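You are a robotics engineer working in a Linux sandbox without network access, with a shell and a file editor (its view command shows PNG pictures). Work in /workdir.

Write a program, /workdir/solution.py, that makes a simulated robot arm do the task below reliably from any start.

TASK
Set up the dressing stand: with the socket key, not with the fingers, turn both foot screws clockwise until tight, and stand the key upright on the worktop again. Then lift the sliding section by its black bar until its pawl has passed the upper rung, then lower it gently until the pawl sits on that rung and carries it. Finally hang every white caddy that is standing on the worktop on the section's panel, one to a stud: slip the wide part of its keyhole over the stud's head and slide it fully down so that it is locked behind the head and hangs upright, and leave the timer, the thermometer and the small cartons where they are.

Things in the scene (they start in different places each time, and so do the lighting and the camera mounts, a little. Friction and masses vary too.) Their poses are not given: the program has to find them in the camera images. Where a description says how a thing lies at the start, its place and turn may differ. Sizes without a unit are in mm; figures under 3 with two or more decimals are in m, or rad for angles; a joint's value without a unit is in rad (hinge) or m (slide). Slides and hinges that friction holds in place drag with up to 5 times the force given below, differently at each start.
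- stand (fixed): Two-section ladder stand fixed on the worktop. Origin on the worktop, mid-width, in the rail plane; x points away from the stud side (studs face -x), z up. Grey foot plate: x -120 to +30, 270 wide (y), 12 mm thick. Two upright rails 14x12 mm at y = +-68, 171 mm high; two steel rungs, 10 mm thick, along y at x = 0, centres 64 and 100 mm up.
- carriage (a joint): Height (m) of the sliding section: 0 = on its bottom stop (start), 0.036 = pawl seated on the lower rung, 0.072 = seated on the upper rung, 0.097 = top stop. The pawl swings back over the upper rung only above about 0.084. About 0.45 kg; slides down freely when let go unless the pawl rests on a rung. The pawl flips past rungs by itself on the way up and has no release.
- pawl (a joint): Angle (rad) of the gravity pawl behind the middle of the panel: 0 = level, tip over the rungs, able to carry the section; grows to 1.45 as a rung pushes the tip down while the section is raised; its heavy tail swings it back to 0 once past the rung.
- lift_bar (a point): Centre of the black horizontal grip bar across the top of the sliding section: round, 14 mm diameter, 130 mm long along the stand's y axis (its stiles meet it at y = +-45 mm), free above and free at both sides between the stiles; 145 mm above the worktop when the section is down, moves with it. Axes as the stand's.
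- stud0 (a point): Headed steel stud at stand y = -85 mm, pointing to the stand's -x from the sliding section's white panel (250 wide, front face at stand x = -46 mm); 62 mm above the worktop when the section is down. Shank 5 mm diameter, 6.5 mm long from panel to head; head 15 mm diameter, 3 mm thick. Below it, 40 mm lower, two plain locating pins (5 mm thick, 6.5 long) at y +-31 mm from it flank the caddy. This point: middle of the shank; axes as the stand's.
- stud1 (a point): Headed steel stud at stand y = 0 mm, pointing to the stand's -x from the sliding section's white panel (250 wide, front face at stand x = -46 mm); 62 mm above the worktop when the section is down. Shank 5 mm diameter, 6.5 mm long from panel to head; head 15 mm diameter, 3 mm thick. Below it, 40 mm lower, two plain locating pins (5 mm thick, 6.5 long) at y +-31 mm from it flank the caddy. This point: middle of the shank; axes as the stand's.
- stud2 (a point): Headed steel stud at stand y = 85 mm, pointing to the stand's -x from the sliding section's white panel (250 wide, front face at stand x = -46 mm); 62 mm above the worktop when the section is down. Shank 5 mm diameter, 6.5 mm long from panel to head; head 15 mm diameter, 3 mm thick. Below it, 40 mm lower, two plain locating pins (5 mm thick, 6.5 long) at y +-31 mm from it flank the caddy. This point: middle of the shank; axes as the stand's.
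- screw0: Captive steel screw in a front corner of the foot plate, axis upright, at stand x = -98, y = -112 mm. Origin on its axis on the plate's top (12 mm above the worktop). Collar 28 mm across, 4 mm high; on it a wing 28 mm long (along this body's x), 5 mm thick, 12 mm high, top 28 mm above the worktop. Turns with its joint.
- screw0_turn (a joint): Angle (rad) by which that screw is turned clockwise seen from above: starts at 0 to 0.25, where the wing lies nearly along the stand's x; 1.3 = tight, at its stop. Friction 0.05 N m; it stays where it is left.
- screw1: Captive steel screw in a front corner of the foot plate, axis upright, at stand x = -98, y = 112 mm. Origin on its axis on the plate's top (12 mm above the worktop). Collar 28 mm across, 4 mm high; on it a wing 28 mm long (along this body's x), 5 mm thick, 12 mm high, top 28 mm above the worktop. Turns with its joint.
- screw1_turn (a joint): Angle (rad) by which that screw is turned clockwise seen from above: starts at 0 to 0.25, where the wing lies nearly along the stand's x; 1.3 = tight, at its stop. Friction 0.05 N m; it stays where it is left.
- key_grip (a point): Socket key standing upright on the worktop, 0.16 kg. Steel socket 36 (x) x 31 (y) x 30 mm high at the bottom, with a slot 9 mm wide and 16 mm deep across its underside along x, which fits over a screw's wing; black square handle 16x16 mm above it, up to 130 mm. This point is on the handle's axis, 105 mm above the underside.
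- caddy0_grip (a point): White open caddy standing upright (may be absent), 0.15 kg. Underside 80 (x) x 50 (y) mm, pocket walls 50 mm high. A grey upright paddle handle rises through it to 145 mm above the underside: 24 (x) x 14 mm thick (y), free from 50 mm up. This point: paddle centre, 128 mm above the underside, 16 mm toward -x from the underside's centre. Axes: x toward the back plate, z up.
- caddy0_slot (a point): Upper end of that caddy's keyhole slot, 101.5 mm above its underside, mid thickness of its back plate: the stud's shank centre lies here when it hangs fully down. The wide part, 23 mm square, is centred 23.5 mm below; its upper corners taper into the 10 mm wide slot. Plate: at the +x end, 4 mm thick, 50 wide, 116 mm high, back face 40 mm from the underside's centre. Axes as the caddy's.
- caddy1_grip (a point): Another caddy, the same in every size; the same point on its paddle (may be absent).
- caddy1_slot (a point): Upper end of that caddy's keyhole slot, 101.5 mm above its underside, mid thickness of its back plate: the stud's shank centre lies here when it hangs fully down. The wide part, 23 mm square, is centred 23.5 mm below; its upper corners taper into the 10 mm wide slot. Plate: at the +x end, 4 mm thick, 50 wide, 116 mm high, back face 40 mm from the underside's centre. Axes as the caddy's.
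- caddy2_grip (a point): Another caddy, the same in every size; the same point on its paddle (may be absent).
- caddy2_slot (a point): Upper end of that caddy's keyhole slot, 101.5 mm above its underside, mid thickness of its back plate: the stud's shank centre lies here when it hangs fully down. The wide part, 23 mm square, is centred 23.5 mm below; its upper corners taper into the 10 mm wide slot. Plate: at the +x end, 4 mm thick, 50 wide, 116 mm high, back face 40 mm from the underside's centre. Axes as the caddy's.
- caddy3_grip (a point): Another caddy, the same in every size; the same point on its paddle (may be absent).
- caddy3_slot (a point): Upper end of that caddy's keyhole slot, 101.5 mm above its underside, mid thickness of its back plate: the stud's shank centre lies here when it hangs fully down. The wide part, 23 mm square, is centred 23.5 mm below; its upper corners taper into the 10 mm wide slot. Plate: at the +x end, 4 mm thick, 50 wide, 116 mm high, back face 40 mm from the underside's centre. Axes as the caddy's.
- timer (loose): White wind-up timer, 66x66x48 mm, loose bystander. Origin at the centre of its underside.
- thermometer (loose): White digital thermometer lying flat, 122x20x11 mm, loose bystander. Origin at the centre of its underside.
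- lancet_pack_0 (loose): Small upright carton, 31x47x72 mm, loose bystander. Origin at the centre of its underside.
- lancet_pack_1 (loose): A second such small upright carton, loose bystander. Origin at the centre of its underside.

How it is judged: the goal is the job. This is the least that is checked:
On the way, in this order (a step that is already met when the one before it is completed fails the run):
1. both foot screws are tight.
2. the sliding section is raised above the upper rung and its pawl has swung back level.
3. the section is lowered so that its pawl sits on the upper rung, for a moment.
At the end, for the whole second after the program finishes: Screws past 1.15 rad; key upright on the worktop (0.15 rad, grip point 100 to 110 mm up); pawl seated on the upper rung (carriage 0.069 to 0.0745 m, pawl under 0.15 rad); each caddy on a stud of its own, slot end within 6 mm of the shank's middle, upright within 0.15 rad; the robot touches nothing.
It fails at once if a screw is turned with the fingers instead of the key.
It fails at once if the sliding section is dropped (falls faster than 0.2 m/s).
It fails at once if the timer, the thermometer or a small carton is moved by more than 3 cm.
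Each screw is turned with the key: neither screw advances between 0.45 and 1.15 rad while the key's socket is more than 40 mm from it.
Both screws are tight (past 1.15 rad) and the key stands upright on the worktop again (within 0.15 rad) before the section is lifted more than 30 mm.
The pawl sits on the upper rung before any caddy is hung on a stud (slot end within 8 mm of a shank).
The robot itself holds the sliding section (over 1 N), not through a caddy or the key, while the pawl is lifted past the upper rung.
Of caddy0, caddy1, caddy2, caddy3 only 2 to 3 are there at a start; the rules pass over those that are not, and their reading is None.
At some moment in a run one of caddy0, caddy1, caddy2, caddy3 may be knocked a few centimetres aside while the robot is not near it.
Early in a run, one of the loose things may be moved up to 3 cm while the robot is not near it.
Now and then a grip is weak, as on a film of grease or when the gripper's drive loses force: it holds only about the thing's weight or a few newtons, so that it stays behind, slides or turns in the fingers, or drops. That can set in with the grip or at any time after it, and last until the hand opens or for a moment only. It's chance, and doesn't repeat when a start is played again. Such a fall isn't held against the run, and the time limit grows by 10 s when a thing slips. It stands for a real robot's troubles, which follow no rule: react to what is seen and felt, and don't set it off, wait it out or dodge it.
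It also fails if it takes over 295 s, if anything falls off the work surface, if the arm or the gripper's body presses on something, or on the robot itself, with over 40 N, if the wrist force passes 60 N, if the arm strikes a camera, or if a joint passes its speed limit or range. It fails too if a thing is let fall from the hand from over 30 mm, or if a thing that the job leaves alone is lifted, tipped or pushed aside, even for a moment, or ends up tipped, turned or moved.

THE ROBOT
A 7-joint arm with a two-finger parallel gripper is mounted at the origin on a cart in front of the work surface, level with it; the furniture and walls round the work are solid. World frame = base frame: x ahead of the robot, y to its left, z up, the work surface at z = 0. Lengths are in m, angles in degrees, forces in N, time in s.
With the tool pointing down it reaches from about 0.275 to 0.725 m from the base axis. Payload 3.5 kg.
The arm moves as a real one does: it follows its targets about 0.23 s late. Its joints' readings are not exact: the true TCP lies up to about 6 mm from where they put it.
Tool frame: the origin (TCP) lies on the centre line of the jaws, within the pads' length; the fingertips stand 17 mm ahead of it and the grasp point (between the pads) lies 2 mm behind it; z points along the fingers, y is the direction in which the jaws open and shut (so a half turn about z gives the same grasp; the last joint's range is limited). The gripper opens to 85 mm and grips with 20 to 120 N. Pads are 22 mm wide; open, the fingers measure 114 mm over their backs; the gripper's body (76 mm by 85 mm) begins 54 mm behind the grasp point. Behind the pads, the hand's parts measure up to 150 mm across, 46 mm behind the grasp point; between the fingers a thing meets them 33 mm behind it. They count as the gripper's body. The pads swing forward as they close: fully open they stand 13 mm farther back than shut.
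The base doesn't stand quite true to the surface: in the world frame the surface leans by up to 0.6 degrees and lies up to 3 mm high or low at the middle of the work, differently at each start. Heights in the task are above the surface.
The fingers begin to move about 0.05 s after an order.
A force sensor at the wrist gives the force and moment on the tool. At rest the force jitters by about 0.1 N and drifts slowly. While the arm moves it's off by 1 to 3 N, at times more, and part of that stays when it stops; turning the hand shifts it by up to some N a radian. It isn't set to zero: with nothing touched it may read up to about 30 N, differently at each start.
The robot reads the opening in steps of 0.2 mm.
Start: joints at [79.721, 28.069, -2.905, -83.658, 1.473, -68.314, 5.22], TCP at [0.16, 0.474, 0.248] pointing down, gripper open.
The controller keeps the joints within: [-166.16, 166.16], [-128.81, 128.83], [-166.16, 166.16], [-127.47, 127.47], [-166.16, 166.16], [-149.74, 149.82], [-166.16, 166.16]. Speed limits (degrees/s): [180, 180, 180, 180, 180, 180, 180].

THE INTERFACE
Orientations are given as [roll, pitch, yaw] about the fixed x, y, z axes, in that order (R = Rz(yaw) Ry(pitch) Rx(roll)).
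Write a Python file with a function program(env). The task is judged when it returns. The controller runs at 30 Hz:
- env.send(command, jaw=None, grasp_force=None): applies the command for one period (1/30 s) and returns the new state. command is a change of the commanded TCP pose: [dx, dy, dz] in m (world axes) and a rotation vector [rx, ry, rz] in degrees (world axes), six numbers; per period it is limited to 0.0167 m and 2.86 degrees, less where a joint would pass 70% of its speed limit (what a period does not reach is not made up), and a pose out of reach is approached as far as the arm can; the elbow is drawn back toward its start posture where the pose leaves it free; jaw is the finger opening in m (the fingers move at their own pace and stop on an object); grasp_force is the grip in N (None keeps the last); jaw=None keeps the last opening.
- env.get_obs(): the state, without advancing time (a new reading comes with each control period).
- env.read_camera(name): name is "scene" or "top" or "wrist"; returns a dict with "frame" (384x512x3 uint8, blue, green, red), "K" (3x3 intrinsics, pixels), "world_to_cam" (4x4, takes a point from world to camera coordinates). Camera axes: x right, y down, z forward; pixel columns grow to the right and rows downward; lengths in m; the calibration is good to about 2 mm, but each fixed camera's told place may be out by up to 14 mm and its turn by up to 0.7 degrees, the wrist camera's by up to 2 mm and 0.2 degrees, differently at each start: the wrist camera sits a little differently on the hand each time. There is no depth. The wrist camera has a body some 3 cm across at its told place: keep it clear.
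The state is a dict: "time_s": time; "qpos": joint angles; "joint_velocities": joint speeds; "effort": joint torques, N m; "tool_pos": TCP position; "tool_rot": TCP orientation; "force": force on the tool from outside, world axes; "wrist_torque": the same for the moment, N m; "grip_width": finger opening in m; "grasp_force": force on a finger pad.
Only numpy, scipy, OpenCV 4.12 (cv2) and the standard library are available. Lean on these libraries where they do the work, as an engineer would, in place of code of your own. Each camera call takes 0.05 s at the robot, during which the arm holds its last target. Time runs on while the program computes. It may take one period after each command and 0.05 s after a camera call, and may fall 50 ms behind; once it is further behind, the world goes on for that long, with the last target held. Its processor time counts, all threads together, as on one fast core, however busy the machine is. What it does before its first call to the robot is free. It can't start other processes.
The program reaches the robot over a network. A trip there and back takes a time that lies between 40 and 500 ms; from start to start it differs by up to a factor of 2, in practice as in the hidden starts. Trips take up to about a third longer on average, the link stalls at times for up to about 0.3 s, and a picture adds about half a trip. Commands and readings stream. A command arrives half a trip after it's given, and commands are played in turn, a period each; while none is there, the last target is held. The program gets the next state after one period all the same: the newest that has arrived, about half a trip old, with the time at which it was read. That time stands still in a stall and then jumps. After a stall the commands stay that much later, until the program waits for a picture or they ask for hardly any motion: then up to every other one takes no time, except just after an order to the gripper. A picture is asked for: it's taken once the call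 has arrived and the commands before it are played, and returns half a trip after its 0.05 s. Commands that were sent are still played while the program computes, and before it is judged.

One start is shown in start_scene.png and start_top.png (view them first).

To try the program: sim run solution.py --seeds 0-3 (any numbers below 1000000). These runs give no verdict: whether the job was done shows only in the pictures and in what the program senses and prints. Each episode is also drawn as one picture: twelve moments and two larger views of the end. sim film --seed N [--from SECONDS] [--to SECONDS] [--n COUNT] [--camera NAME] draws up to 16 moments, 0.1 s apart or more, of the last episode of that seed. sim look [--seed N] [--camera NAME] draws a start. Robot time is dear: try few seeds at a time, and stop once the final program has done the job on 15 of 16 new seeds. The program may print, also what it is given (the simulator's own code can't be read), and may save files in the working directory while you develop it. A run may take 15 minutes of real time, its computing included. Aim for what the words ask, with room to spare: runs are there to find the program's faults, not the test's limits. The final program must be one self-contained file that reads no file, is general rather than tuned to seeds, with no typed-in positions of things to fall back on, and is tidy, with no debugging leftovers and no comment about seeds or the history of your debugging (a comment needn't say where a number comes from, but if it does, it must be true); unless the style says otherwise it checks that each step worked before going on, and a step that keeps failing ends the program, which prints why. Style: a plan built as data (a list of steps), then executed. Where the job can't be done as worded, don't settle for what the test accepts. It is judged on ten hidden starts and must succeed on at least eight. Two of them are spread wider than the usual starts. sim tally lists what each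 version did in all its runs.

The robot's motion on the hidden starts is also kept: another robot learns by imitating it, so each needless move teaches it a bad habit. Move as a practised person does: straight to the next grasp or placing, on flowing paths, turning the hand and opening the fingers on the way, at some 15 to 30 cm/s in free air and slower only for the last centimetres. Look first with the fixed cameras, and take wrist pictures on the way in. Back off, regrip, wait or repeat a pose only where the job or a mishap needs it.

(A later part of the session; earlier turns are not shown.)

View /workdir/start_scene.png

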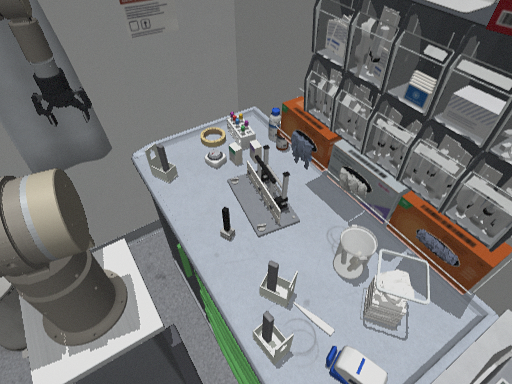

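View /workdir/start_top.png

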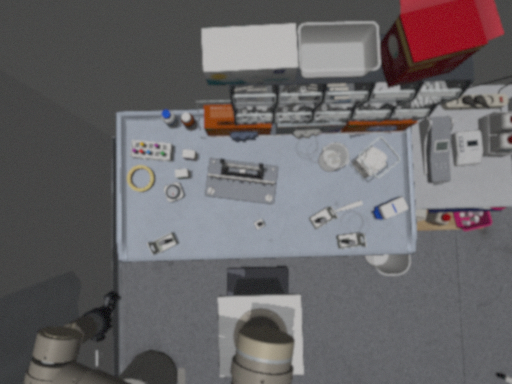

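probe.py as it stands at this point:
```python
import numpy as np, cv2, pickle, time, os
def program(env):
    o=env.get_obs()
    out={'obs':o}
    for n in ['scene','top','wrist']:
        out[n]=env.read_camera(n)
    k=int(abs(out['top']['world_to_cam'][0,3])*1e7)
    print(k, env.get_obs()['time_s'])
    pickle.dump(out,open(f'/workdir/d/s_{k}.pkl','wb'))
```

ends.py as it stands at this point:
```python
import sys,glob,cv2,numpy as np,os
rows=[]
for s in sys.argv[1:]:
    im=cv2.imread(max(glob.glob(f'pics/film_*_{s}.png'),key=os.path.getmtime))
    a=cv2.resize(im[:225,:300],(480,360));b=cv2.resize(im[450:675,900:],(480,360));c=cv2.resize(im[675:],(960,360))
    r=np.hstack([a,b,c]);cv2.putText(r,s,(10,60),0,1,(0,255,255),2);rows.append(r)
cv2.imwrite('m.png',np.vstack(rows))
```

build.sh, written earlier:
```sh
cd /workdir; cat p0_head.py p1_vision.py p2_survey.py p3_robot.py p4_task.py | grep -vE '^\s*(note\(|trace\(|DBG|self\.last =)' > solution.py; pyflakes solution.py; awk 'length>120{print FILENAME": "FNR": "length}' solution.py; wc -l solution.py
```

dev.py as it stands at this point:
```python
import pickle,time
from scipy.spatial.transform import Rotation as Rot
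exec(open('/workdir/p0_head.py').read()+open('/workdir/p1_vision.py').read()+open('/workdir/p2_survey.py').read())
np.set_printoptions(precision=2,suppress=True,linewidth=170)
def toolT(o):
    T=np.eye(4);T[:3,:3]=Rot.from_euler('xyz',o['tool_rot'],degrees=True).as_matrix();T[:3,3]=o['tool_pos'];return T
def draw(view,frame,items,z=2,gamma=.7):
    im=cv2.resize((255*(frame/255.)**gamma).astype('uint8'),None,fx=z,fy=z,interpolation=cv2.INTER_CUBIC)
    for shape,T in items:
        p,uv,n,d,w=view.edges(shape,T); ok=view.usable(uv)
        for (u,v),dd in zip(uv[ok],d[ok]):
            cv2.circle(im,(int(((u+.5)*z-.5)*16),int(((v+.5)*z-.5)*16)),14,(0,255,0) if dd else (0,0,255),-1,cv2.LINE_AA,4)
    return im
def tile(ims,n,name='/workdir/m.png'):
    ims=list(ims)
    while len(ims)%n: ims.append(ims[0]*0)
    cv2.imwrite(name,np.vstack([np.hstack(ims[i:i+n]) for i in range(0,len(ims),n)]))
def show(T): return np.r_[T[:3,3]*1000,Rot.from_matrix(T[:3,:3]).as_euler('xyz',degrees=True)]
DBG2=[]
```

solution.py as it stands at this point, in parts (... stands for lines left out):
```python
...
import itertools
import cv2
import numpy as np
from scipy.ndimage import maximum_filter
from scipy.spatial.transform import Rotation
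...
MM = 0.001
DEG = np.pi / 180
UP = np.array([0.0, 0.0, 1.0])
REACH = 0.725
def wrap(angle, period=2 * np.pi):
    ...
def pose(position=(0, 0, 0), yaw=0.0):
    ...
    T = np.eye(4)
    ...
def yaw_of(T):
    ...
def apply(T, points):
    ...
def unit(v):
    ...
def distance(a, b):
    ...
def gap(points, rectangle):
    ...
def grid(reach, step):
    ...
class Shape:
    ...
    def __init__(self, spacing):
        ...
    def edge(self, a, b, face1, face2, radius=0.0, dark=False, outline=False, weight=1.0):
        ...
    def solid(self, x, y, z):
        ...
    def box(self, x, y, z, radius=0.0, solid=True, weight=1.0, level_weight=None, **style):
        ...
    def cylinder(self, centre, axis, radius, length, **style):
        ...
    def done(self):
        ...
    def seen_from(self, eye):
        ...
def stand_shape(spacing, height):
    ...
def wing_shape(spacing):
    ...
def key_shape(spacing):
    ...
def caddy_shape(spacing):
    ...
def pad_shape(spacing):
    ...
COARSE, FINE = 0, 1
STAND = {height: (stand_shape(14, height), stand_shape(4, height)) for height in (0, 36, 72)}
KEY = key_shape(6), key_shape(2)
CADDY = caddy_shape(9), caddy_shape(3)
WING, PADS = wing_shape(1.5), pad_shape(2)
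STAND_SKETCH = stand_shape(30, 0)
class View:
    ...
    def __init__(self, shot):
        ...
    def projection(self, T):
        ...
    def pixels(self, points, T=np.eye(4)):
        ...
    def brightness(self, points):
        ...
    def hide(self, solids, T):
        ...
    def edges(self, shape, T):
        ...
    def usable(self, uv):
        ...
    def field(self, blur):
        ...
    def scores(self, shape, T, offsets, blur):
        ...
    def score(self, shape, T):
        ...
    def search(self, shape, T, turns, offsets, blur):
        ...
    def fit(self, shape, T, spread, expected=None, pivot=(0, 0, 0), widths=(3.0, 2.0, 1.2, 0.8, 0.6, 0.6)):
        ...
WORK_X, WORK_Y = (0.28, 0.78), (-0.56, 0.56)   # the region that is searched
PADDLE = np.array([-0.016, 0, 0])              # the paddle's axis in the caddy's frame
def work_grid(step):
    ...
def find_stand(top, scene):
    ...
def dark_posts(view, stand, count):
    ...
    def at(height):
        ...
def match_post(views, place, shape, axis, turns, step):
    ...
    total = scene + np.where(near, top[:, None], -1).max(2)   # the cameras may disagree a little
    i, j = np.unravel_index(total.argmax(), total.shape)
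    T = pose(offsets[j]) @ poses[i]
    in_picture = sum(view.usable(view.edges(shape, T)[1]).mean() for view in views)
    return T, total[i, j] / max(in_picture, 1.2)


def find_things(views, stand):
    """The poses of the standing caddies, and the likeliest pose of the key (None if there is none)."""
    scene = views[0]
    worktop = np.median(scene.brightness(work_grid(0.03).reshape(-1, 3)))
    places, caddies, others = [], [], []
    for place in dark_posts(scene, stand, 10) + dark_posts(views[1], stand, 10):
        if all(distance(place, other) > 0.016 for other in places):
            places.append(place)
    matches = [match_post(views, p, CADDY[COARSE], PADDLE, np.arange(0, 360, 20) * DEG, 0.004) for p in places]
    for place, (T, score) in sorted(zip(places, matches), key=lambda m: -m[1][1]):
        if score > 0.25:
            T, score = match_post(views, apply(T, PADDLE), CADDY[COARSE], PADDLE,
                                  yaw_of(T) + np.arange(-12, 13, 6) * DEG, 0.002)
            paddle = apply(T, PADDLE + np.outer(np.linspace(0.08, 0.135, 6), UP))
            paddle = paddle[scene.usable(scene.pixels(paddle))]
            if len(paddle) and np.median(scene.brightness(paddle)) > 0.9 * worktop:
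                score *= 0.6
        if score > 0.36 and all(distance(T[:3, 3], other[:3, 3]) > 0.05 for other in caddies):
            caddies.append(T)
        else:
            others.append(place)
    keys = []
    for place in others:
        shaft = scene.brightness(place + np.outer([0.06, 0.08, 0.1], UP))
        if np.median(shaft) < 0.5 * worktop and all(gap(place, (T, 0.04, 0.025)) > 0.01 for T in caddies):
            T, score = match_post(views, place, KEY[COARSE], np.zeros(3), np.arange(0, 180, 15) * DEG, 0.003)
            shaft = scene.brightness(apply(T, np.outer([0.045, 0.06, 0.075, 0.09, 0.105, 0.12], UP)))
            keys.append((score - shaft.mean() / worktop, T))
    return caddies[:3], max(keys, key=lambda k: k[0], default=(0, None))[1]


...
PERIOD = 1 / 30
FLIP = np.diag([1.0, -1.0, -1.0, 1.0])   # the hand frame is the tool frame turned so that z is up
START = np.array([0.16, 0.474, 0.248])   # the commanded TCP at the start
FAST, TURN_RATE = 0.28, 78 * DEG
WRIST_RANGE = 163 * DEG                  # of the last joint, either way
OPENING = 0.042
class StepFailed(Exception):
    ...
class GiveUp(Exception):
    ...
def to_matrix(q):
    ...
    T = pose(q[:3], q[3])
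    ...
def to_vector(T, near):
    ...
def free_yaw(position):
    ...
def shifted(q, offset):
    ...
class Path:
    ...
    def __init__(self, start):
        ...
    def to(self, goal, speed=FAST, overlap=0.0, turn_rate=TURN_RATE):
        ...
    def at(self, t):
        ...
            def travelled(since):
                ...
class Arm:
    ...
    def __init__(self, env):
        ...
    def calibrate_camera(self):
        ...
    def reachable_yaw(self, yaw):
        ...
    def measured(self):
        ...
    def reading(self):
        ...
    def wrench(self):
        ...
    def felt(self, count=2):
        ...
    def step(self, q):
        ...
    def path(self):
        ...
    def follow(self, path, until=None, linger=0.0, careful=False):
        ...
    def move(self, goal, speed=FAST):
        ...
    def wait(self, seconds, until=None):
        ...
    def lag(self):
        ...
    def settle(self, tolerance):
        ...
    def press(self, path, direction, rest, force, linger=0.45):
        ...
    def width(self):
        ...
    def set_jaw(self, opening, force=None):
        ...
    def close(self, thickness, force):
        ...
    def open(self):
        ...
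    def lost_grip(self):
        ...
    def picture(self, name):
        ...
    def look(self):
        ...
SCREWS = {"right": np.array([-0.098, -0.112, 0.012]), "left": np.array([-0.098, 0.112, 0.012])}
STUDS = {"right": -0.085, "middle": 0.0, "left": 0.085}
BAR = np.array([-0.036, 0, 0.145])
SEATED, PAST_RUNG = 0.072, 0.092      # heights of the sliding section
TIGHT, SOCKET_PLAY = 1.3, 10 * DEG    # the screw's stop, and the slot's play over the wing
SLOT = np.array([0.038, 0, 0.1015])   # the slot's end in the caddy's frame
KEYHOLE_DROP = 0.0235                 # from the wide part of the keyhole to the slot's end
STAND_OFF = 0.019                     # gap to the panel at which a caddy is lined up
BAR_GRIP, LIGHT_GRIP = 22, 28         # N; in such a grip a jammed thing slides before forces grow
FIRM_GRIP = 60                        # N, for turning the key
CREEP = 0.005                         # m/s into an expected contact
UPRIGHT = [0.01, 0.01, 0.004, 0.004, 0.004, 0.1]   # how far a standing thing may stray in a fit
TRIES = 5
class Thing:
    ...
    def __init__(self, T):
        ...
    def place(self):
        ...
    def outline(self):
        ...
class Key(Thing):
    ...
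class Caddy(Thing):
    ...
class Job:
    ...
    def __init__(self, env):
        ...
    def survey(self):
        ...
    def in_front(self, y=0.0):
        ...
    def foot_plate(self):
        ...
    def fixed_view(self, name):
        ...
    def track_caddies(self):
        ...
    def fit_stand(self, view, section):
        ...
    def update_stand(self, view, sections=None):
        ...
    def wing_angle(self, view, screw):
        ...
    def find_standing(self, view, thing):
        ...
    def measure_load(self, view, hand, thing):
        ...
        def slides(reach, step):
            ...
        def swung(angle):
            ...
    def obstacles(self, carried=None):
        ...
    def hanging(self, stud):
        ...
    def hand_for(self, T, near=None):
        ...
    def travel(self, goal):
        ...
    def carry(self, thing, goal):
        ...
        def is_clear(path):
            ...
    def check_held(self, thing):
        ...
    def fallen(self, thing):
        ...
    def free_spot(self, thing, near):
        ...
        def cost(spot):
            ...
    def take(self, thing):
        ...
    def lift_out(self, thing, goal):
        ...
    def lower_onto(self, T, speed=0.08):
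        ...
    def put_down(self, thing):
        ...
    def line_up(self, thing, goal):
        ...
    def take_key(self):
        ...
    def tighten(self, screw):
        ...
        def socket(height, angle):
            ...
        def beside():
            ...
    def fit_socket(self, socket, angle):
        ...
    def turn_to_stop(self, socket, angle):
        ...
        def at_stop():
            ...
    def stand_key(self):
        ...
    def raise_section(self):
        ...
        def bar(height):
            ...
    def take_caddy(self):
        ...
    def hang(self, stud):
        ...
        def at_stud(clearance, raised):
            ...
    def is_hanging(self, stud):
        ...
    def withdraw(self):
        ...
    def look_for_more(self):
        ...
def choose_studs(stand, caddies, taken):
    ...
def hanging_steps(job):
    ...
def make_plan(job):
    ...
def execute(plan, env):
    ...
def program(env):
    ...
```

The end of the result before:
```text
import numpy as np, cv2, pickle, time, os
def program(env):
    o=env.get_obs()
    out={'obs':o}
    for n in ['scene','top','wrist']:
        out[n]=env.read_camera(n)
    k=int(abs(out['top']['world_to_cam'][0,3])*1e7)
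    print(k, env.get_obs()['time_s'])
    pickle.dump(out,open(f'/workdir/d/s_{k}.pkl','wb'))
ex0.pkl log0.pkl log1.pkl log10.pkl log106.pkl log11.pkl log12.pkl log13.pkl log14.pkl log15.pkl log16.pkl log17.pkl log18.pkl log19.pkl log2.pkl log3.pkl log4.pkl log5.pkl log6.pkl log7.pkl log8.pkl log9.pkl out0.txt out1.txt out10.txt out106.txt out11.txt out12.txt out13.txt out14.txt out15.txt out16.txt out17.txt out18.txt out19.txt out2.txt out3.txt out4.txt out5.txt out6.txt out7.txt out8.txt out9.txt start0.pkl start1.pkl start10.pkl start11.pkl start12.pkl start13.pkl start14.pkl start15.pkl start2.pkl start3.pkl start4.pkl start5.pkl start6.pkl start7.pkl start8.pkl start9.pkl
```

```bash
cd /workdir && sim run probe.py --seeds 215 | head -5; mv d/s_*.pkl d/start215.pkl; cat > sv.py <<'P'
import sys
from dev import *
def load(s):
    import os
    if os.path.exists(f'd/start{s}.pkl'): return pickle.load(open(f'd/start{s}.pkl','rb'))
    L=pickle.load(open(f'd/log{s}.pkl','rb')); return {p[0]:p[1] for p in L['pics'][:3]}
def survey(s):
    D=load(s); scene,top=View(D['scene']),View(D['top'])
    a,b,sc=find_stand(top,scene); stand=pose((a[:3,3]+b[:3,3])/2,yaw_of(a))
    for v,T in ((scene,b),(top,a)): v.camera=pose(stand[:3,3]-T[:3,3])@v.camera
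    return D,scene,top,stand
if __name__=='__main__':
  for s in sys.argv[1:]:
    D,scene,top,stand=survey(s); DBG.clear(); t0=time.process_time()
    c,k=find_things((scene,top),stand)
    print(s,len(c),np.array([d[1] for d in DBG]).round(2)[:8],show(k)[[0,1,5]].round(),round(time.process_time()-t0,2))
    if len(sys.argv)==2:
        for T,sc in DBG: print(show(T)[[0,1,5]],round(sc,2))
        print(np.array(dark_posts(scene,stand,20))[:,:2].T*1000); print(np.array(dark_posts(top,stand,20))[:,:2].T*1000)
        tile([draw(v,D[n]['frame'],[(CADDY[0],T) for T,sc in DBG[:4]],z=2) for n,v in (('scene',scene),('top',top))],2)
P
python3 sv.py 215
```

View /workdir/m.png

```text
seed 215: ran (1.95 s)
  peaks (forces smoothed over 0.04 s; joint_speed as a share of its limit): {'wrist_N': 0.06, 'joint_speed': 0.0}
  printed:
    17628 0.6
1 run
215 3 [0.49 0.49 0.43 0.43 0.36 0.17 0.36 0.25] [449.  53. 135.] 1.0
[ 421.11 -192.49   46.  ] 0.49
[ 421.11 -192.49   46.  ] 0.49
[501.11 359.51  46.  ] 0.43
[501.11 359.51  46.  ] 0.43
[ 471.11 -319.51  -46.  ] 0.36
[ 451.04 -458.53   20.  ] 0.17
[ 471.11 -319.51  -46.  ] 0.36
[ 443.04 -434.53   20.  ] 0.25
[ 392.   -170.14   60.  ] 0.2
[724.26 221.72 -40.  ] 0.2
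[431.74  58.28 140.  ] 0.19
[ 667.04 -302.53   20.  ] 0.19
[ 400.26 -213.72   40.  ] 0.18
[ 592.   -405.86 -120.  ] 0.18
[ 456.26 -306.28  -40.  ] 0.17
[603.04 241.47  20.  ] 0.17
[ 560.    166.14 -120.  ] 0.15
[666.78 355.76  80.  ] 0.13
[ 435.04 -298.53   20.  ] 0.1
[[ 452.  448.  492.  400.  404.  368.  428.  648.  584.  632.  468.  448.  456.  280.  596.  532.  664.  280.  520.  584.]
 [  56. -316.  352. -216. -316. -216. -456.  352.  192. -312. -356.  276. -184.  180.  336.  160.  280.   48.   28. -360.]]
[[ 448.  488.  460.  412.  708.  604.  380.  432.  448.  580.  636.  452.  512.  420.  480.  620.  516.  292.  592.  564.]
 [-432.  336. -300. -196.  228.  248. -180. -280.   56. -396. -216.  340.  384. -144. -344. -304.  216. -516. -160.  412.]]
```

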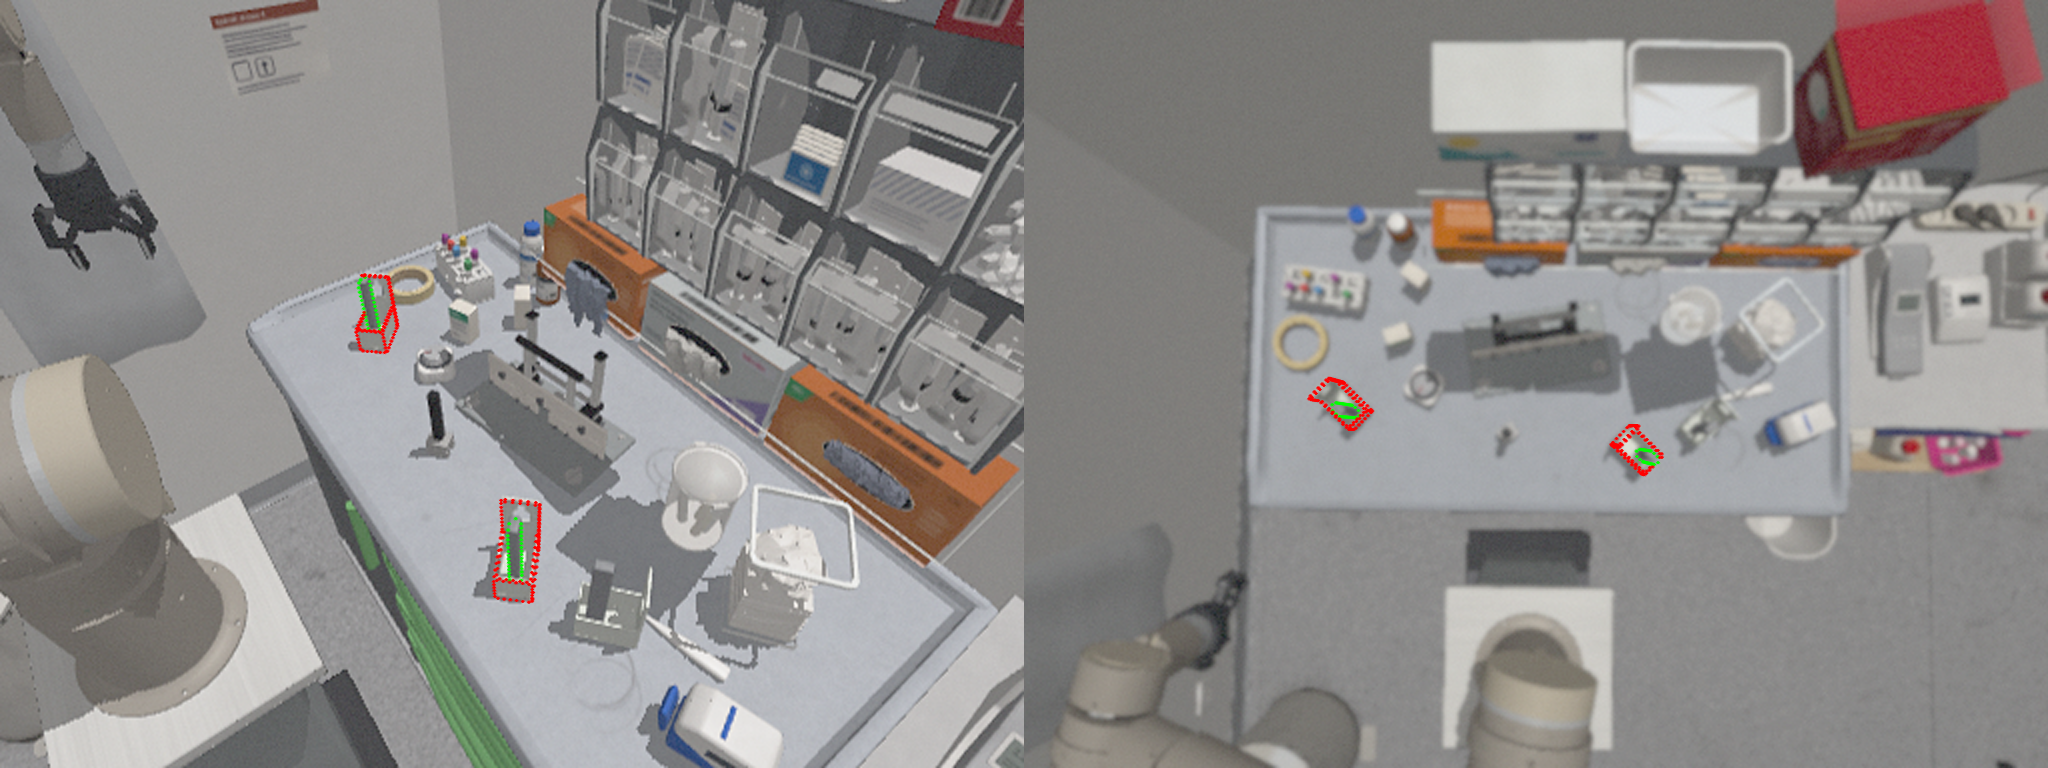

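```bash
cd /workdir && cat > sv2.py <<'P'
from sv import *
import os
for s in [*range(20),106,215]:
    D,scene,top,stand=survey(s); DBG.clear()
    c,k=find_things((scene,top),stand)
    u=[]
    for T,sc in sorted(DBG,key=lambda d:-d[1]):
        if all(distance(T[:3,3],o[:3,3])>.05 for o,_ in u): u.append((T,sc))
    line=f"{s:3} {len(c)} {np.array([x for _,x in u])[:5].round(2)}"
    if os.path.exists(f'd/log{s}.pkl'):
        L=pickle.load(open(f'd/log{s}.pkl','rb')); P=L['pics'][-2:]
        if [p[0] for p in P]==['scene','top']:
            vs=[View(p[1]) for p in P]; vs[0].camera=scene.camera; vs[1].camera=top.camera; DBG.clear(); find_things(vs,stand)
            line+=f"   end {np.sort([d[1] for d in DBG])[::-1][:3].round(2)}"
    print(line)
P
python3 sv2.py
```

```text
  0 3 [0.48 0.48 0.44 0.22 0.22]
  1 2 [0.51 0.51 0.28 0.21 0.2 ]
  2 3 [0.48 0.47 0.43 0.29 0.27]
  3 2 [0.59 0.5  0.24 0.2  0.18]   end [0.27 0.24 0.24]
  4 3 [0.54 0.53 0.46 0.25 0.24]
  5 2 [0.52 0.46 0.21 0.19 0.19]   end [0.23 0.22 0.22]
  6 2 [0.55 0.54 0.24 0.22 0.21]   end [0.24 0.22 0.22]
  7 2 [0.57 0.55 0.23 0.22 0.21]   end [0.22 0.22 0.21]
  8 3 [0.54 0.52 0.5  0.2  0.2 ]
  9 3 [0.53 0.5  0.41 0.28 0.19]
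 10 2 [0.55 0.48 0.24 0.23 0.21]   end [0.24 0.24 0.24]
 11 3 [0.5  0.5  0.48 0.28 0.27]
 12 3 [0.58 0.53 0.45 0.3  0.28]
 13 3 [0.58 0.52 0.52 0.24 0.23]
 14 2 [0.5  0.49 0.23 0.2  0.2 ]   end [0.4  0.22 0.22]
 15 2 [0.58 0.49 0.24 0.23 0.22]   end [0.22 0.22 0.21]
 16 3 [0.61 0.55 0.52 0.3  0.2 ]
 17 2 [0.51 0.51 0.22 0.22 0.22]   end [0.24 0.23 0.23]
 18 2 [0.51 0.45 0.21 0.2  0.19]   end [0.39 0.22 0.21]
 19 2 [0.53 0.45 0.24 0.22 0.21]   end [0.24 0.24 0.21]
106 2 [0.52 0.51 0.31 0.28 0.22]   end [0.36 0.22 0.22]
215 3 [0.49 0.43 0.36 0.25 0.2 ]
```

```bash
cd /workdir && cat > sv3.py <<'P'
from sv import *
rows=[]
for s in [*range(20),106,215]:
    D,scene,top,stand=survey(s); DBG.clear()
    c,k=find_things((scene,top),stand)
    u=[]
    for T,sc in sorted(DBG,key=lambda d:-d[1]):
        if all(distance(T[:3,3],o[:3,3])>.05 for o,_ in u): u.append((T,sc))
    for i,(T,sc) in enumerate(u):
        if sc<.225: continue
        f=[]
        for v in (scene,top):
            T0=v.search(CADDY[0],T,[0],grid(.008,.002),0)[0]
            T2,sup=v.fit(CADDY[1],T0,[.004,.004,.003,.004,.004,.08],widths=(1.5,1,.7))
            f+=[sup,v.score(CADDY[1],T2)]
        near=min([distance(T[:3,3],o[:3,3]) for o in c if distance(T[:3,3],o[:3,3])>.01])
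        rows.append((i<len(c),s,sc,*f,near,distance(T[:3,3],k[:3,3]),*T[:2,3]))
R=np.array(rows); t=R[R[:,0]==1];f=R[R[:,0]==0]
print(t[np.argsort(t[:,4]+t[:,6])][:10]); print(f[np.argsort(-f[:,4]-f[:,6])][:14])
print(t[:,2:7].min(0),f[:,2:7].max(0))
P
python3 sv3.py
```

```text
[[  1.   215.     0.36   0.8    0.36   0.66   0.3    0.14   0.37   0.47  -0.32]
 [  1.     9.     0.41   0.77   0.26   0.7    0.5    0.1    0.37   0.49   0.38]
 [  1.   215.     0.43   0.92   0.46   0.56   0.33   0.56   0.31   0.5    0.36]
 [  1.    19.     0.45   0.88   0.43   0.75   0.37   0.5    0.26   0.48   0.28]
 [  1.    18.     0.45   0.92   0.47   0.78   0.34   0.55   0.38   0.53   0.21]
 [  1.     2.     0.43   0.89   0.4    0.8    0.42   0.15   0.37   0.43   0.44]
 [  1.     0.     0.44   0.86   0.45   0.7    0.39   0.14   0.32   0.41   0.41]
 [  1.   215.     0.49   0.89   0.47   0.69   0.39   0.14   0.25   0.42  -0.19]
 [  1.    10.     0.48   0.92   0.5    0.69   0.38   0.49   0.25   0.45   0.32]
 [  1.    11.     0.48   0.88   0.51   0.63   0.37   0.18   0.21   0.44  -0.34]]
[[  0.   106.     0.28   0.51   0.24   0.52   0.32   0.13   0.02   0.44  -0.16]
 [  0.   106.     0.31   0.53   0.15   0.53   0.37   0.19   0.6    0.6    0.43]
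 [  0.     9.     0.28   0.39   0.22   0.36   0.29   0.17   0.46   0.44  -0.44]
 [  0.    12.     0.28   0.54   0.19   0.56   0.32   0.25   0.54   0.62  -0.38]
 [  0.     2.     0.29   0.51   0.19   0.45   0.31   0.16   0.18   0.64   0.22]
 [  0.    11.     0.28   0.47   0.3    0.27   0.19   0.11   0.31   0.42  -0.44]
 [  0.     4.     0.25   0.51   0.15   0.53   0.33   0.3    0.37   0.61  -0.4 ]
 [  0.   215.     0.25   0.46   0.18   0.41   0.29   0.12   0.49   0.44  -0.43]
 [  0.    16.     0.3    0.36   0.2    0.44   0.26   0.2    0.52   0.45  -0.47]
 [  0.     2.     0.24   0.53   0.2    0.52   0.25   0.05   0.19   0.49   0.27]
 [  0.    12.     0.3    0.41   0.19   0.48   0.27   0.28   0.59   0.45  -0.46]
 [  0.    11.     0.27   0.6    0.16   0.45   0.3    0.31   0.45   0.65   0.24]
 [  0.    13.     0.24   0.59   0.22   0.41   0.22   0.26   0.38   0.63  -0.39]
 [  0.    10.     0.23   0.59   0.2    0.52   0.24   0.3    0.46   0.62  -0.38]]
[0.36 0.77 0.26 0.56 0.3 ] [0.31 0.6  0.3  0.56 0.37]
```

```bash
cd /workdir && python3 - <<'P'
s=open('p2_survey.py').read()
def rep(a,b,n=1):
    global s
    assert s.count(a)==n,(a,s.count(a))
    s=s.replace(a,b)
rep("        if score > 0.25:\n","        if score > 0.22:\n")
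rep("        if score > 0.36 and all(distance(T[:3, 3], other[:3, 3]) > 0.05 for other in caddies):","        if all(distance(T[:3, 3], other[:3, 3]) > 0.05 for other in caddies) and is_caddy(scene, T, score):")
rep('''def find_things(''','''def is_caddy(scene, T, score):
    """Whether a match is a caddy. A weak one, as in flat light, is settled by a fine fit."""
    if 0.24 < score < 0.36:
        T, _ = scene.search(CADDY[COARSE], T, [0], grid(0.008, 0.002), 0)
        _, support = scene.fit(CADDY[FINE], T, [0.004, 0.004, 0.003, 0.004, 0.004, 0.08], widths=(1.5, 1.0, 0.7))
        return score + support > 1.0
    return score >= 0.36


def find_things(''')
open('p2_survey.py','w').write(s)
P
bash build.sh; diff solution_v15.py solution.py; sed -i 's/DBG.clear(); find_things(vs,stand)/DBG.clear(); e=find_things(vs,stand)[0]/; s/\[:3\].round(2)}"$/[:3].round(2)} {[apply(np.linalg.inv(stand),T[:3,3])[:2].round(2) for T in e]}"/' sv2.py; python3 sv2.py; python3 sv.py $(seq 0 19) 106 215 | awk '{print $1,$(NF-3),$(NF-2),$(NF-1),$NF}' | tr '\n' ';'
```

```text
1360 solution.py
430a431,439
> def is_caddy(scene, T, score):
>     """Whether a match is a caddy. A weak one, as in flat light, is settled by a fine fit."""
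>     if 0.24 < score < 0.36:
>         T, _ = scene.search(CADDY[COARSE], T, [0], grid(0.008, 0.002), 0)
>         _, support = scene.fit(CADDY[FINE], T, [0.004, 0.004, 0.003, 0.004, 0.004, 0.08], widths=(1.5, 1.0, 0.7))
>         return score + support > 1.0
>     return score >= 0.36
> 
> 
441c450
<         if score > 0.25:
---
>         if score > 0.22:
448c457
<         if score > 0.36 and all(distance(T[:3, 3], other[:3, 3]) > 0.05 for other in caddies):
---
>         if all(distance(T[:3, 3], other[:3, 3]) > 0.05 for other in caddies) and is_caddy(scene, T, score):
  0 3 [0.48 0.48 0.44 0.22 0.22]
  1 2 [0.51 0.51 0.28 0.21 0.2 ]
  2 3 [0.48 0.47 0.43 0.29 0.27]
  3 2 [0.59 0.5  0.2  0.18 0.18]   end [0.27 0.27 0.2 ] []
  4 3 [0.54 0.53 0.46 0.22 0.19]
  5 2 [0.52 0.46 0.21 0.19 0.19]   end [0.29 0.22 0.21] []
  6 2 [0.55 0.54 0.22 0.21 0.19]   end [0.22 0.22 0.2 ] []
  7 2 [0.57 0.55 0.24 0.21 0.2 ]   end [0.22 0.22 0.21] []
  8 3 [0.54 0.52 0.5  0.2  0.2 ]
  9 3 [0.53 0.5  0.41 0.28 0.19]
 10 2 [0.55 0.48 0.21 0.21 0.19]   end [0.22 0.21 0.2 ] []
 11 3 [0.5  0.5  0.48 0.28 0.27]
 12 3 [0.58 0.53 0.45 0.3  0.28]
 13 3 [0.58 0.52 0.52 0.21 0.2 ]
 14 2 [0.5  0.49 0.22 0.2  0.2 ]   end [0.4  0.25 0.25] [array([-0.27, -0.53])]
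 15 2 [0.58 0.49 0.22 0.22 0.22]   end [0.22 0.21 0.21] []
 16 3 [0.61 0.55 0.52 0.3  0.2 ]
 17 2 [0.51 0.51 0.22 0.2  0.2 ]   end [0.27 0.27 0.22] []
 18 2 [0.51 0.45 0.21 0.2  0.19]   end [0.39 0.22 0.21] [array([-0.07, -0.48])]
 19 2 [0.53 0.45 0.22 0.21 0.21]   end [0.27 0.21 0.21] []
106 2 [0.52 0.51 0.31 0.28 0.22]   end [0.36 0.22 0.22] [array([0.14, 0.44])]
215 3 [0.49 0.43 0.36 0.2  0.19]
0 [470. 97. 135.] 0.84;1 [496. -29. 90.] 0.74;2 [526. 81. 135.] 0.76;3 [474. -43. 150.] 0.7;4 [484. -45. 120.] 0.71;5 [504. 27. 15.] 0.74;6 [496. -23. 135.] 0.71;7 [427. -66. 120.] 0.73;8 [431. -10. 90.] 0.7;9 [455. 18. 150.] 0.79;10 [499. 66. 120.] 0.93;11 397. -132. 90.] 0.79;12 [448. 127. 120.] 0.83;13 [503. -30. 60.] 0.73;14 [451. -42. 45.] 0.73;15 [456. -81. 135.] 0.75;16 [494. 49. 0.] 0.98;17 [451. 70. 150.] 0.85;18 423. -157. 120.] 0.92;19 [514. 16. 0.] 0.99;106 448. -144. 120.] 0.97;215 [449. 53. 135.] 1.0;
```

```bash
cd /workdir && grep -h more d/out{14,18,106}.txt | cut -c1-200; cat > sv4.py <<'P'
from sv import *
ims=[]
for s in (14,18,106):
    D,scene,top,stand=survey(s); L=pickle.load(open(f'd/log{s}.pkl','rb')); P=L['pics'][-2:]
    vs=[View(p[1]) for p in P]; vs[0].camera=scene.camera; vs[1].camera=top.camera; DBG.clear(); e=find_things(vs,stand)[0]
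    T=e[0]; T0=vs[0].search(CADDY[0],T,[0],grid(.008,.002),0)[0]
    print(s,show(T),vs[0].fit(CADDY[1],T0,[.004,.004,.003,.004,.004,.08],widths=(1.5,1,.7))[1], [v.usable(v.edges(CADDY[0],T)[1]).mean() for v in vs])
    ims+=[draw(v,p[1]['frame'],[(CADDY[0],T) for T in e],z=2)[::1] for v,p in zip(vs,P)]
tile([cv2.resize(i,None,fx=.8,fy=.8) for i in ims],2)
P
python3 sv4.py
```

View /workdir/m.png

```text
        [48.0] more [0.221 0.225 0.225 0.222 0.222 0.212 0.209 0.205 0.185 0.18  0.171 0.166 0.165 0.164 0.158 0.155 0.146 0.131 0.128 0.124]
        [46.2] more [0.218 0.21  0.204 0.201 0.197 0.197 0.196 0.191 0.191 0.189 0.183 0.169 0.158 0.151 0.151 0.148 0.145 0.141 0.138 0.092]
        [50.5] more [0.144 0.131 0.116 0.36  0.222 0.221 0.215 0.21  0.21  0.209 0.204 0.199 0.179 0.177 0.166 0.165 0.161 0.152 0.138 0.111]
14 [ 483.06 -506.78    0.      0.      0.    108.  ] 0.3995488919776879 [np.float64(0.3142857142857143), np.float64(1.0)]
18 [ 487.49 -511.38    0.      0.      0.    114.  ] 0.2927655792993366 [np.float64(0.2571428571428571), np.float64(1.0)]
106 [595.57 429.52   0.     0.     0.   -32.  ] 0.6063968643711608 [np.float64(1.0), np.float64(1.0)]
```

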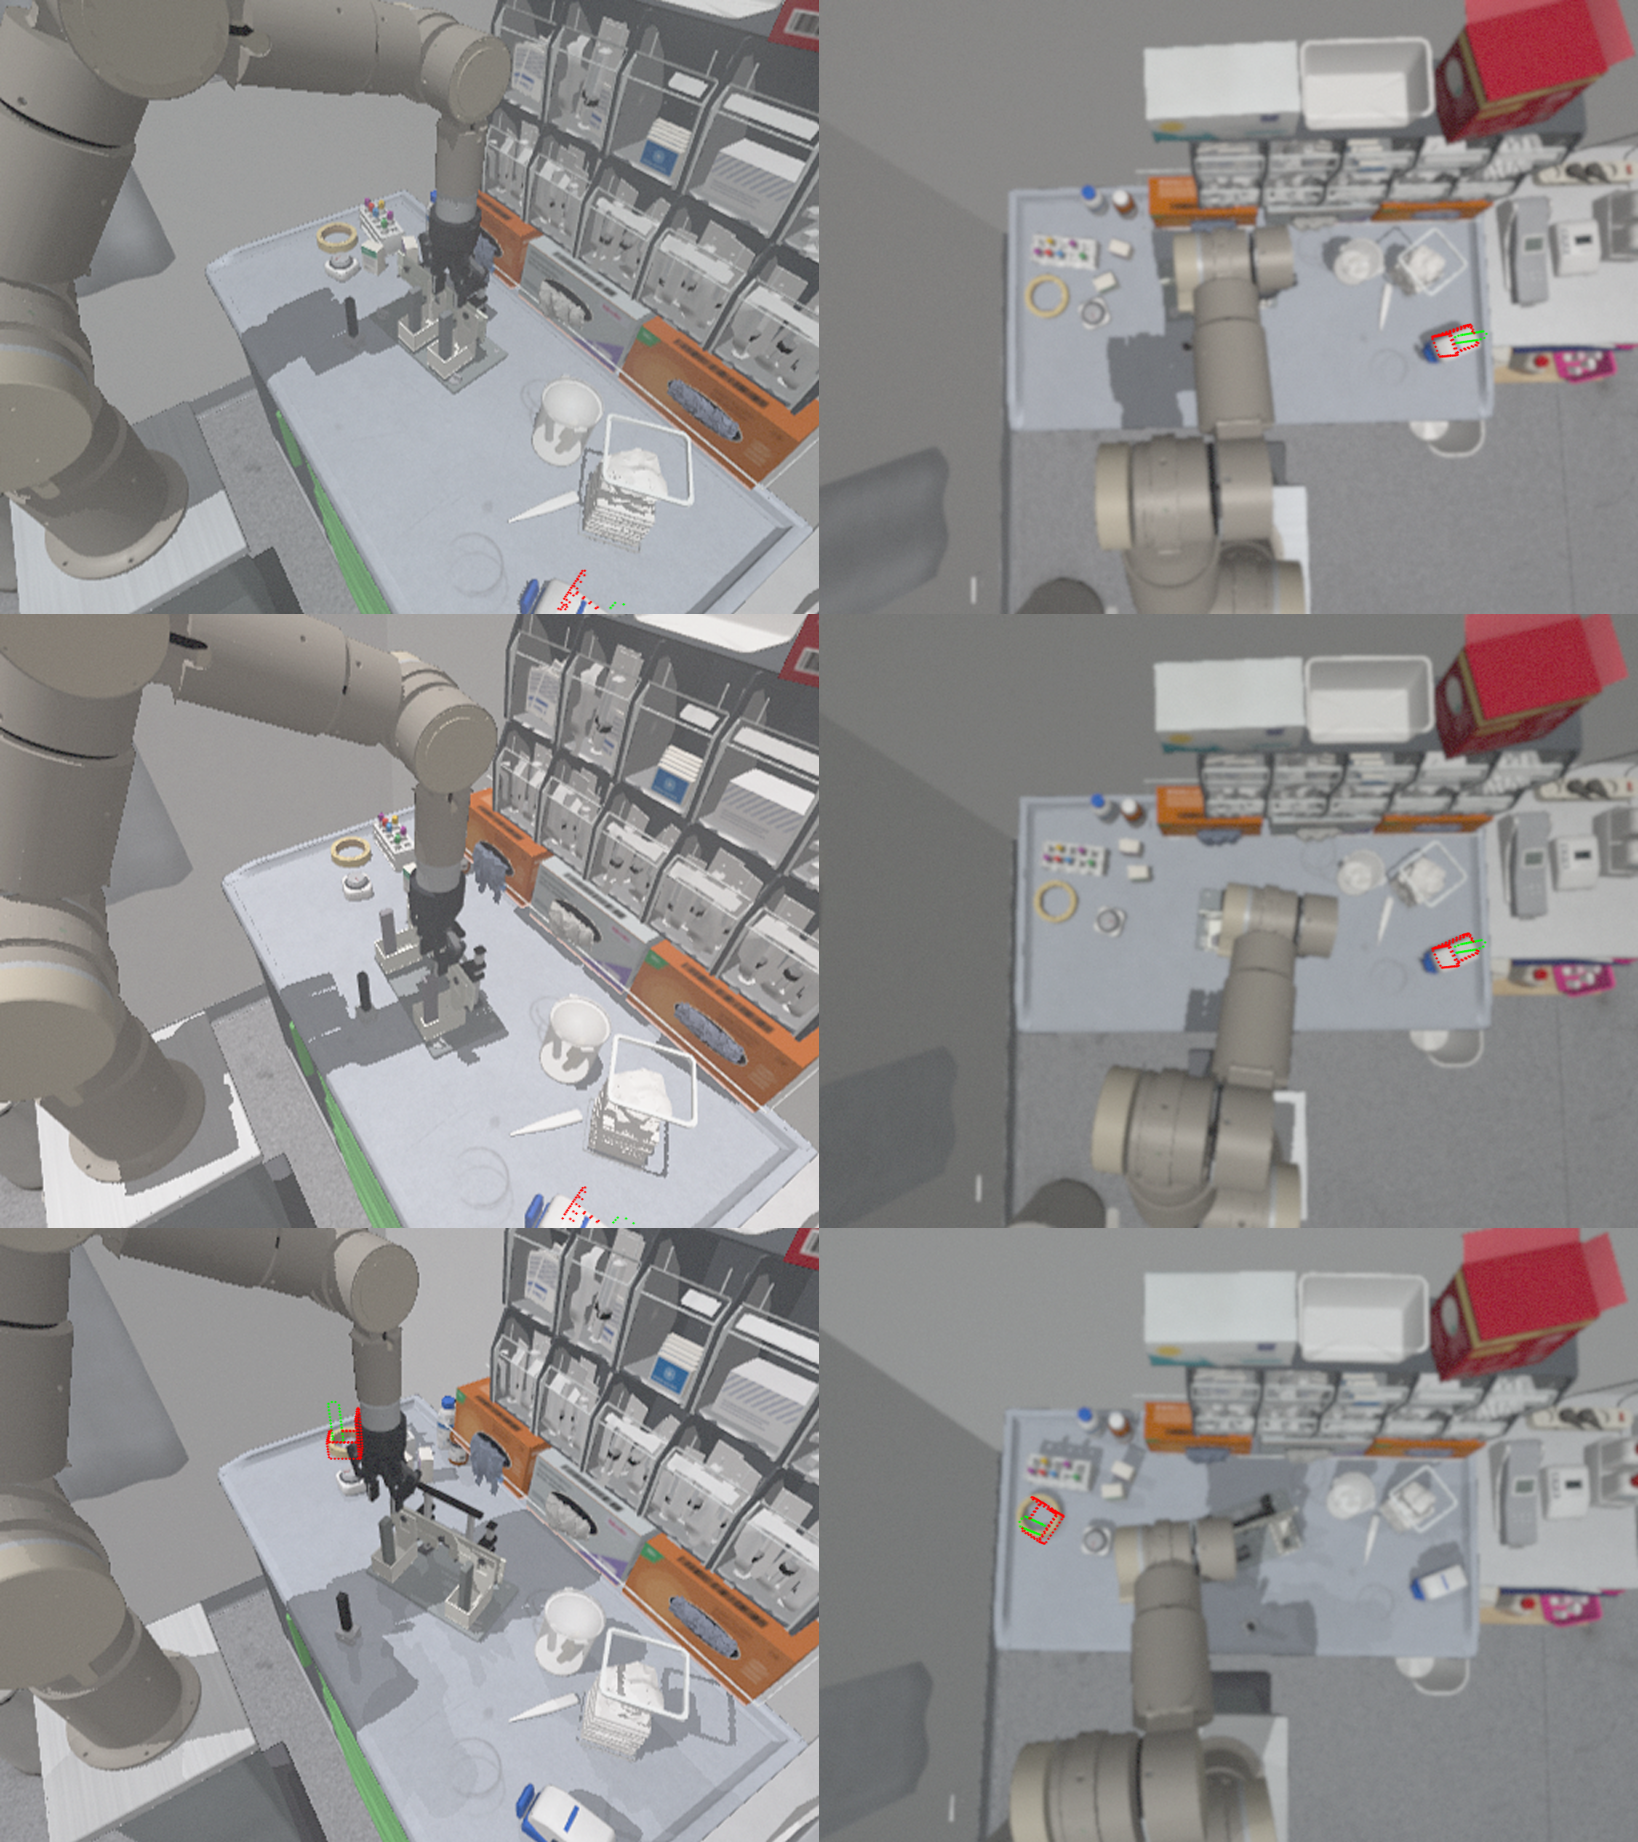

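```bash
cd /workdir && python3 - <<'P'
s=open('p2_survey.py').read()
s=s.replace("if 0.24 < score < 0.36:","if 0.24 < score < 0.45:").replace("return score >= 0.36","return score >= 0.45").replace("score + support > 1.0\n","score + support > 1.03\n")
s=s.replace('A weak one, as in flat light, is settled by a fine fit.','A middling one (flat light, or clutter) is settled by a fine fit.')
open('p2_survey.py','w').write(s)
P
bash build.sh; python3 sv2.py; sim run solution.py --seeds 215 | grep -v printed; python3 ends.py 215
```

View /workdir/m.png

```text
1360 solution.py
  0 3 [0.48 0.48 0.44 0.22 0.22]
  1 2 [0.51 0.51 0.28 0.21 0.2 ]
  2 3 [0.48 0.47 0.43 0.29 0.27]
  3 2 [0.59 0.5  0.2  0.18 0.18]   end [0.27 0.27 0.2 ] []
  4 3 [0.54 0.53 0.46 0.22 0.19]
  5 2 [0.52 0.46 0.21 0.19 0.19]   end [0.29 0.22 0.21] []
  6 2 [0.55 0.54 0.22 0.21 0.19]   end [0.22 0.22 0.2 ] []
  7 2 [0.57 0.55 0.24 0.21 0.2 ]   end [0.22 0.22 0.21] []
  8 3 [0.54 0.52 0.5  0.2  0.2 ]
  9 3 [0.53 0.5  0.41 0.28 0.19]
 10 2 [0.55 0.48 0.21 0.21 0.19]   end [0.22 0.21 0.2 ] []
 11 3 [0.5  0.5  0.48 0.28 0.27]
 12 3 [0.58 0.53 0.45 0.3  0.28]
 13 3 [0.58 0.52 0.52 0.21 0.2 ]
 14 2 [0.5  0.49 0.22 0.2  0.2 ]   end [0.4  0.25 0.25] []
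 15 2 [0.58 0.49 0.22 0.22 0.22]   end [0.22 0.21 0.21] []
 16 3 [0.61 0.55 0.52 0.3  0.2 ]
 17 2 [0.51 0.51 0.22 0.2  0.2 ]   end [0.27 0.27 0.22] []
 18 2 [0.51 0.45 0.21 0.2  0.19]   end [0.39 0.22 0.21] []
 19 2 [0.53 0.45 0.22 0.21 0.21]   end [0.27 0.21 0.21] []
106 2 [0.52 0.51 0.31 0.28 0.22]   end [0.36 0.22 0.22] []
215 3 [0.49 0.43 0.36 0.2  0.19]
seed 215: ran (64.3 s, 1.09 s of it while the program computed)
  peaks (forces smoothed over 0.04 s; joint_speed as a share of its limit): {'wrist_N': 20.13, 'joint_speed': 0.54}
       1.1 s  take the key
       6.0 s  tighten the left screw
      12.5 s  tighten the right screw
      18.8 s  stand the key on the worktop
      22.2 s  seat the section on the upper rung
      29.1 s  take a caddy
      33.0 s  hang it on the middle stud
      38.1 s  take a caddy
              failed: the caddy slipped in the fingers
      44.5 s  take a caddy
      47.4 s  hang it on the right stud
      52.4 s  take a caddy
      57.0 s  hang it on the left stud
      62.1 s  withdraw
      62.9 s  look for caddies left standing
    Done.
seed 215 drawn, picture: /workdir/pics/film_72_215.png
1 run
```

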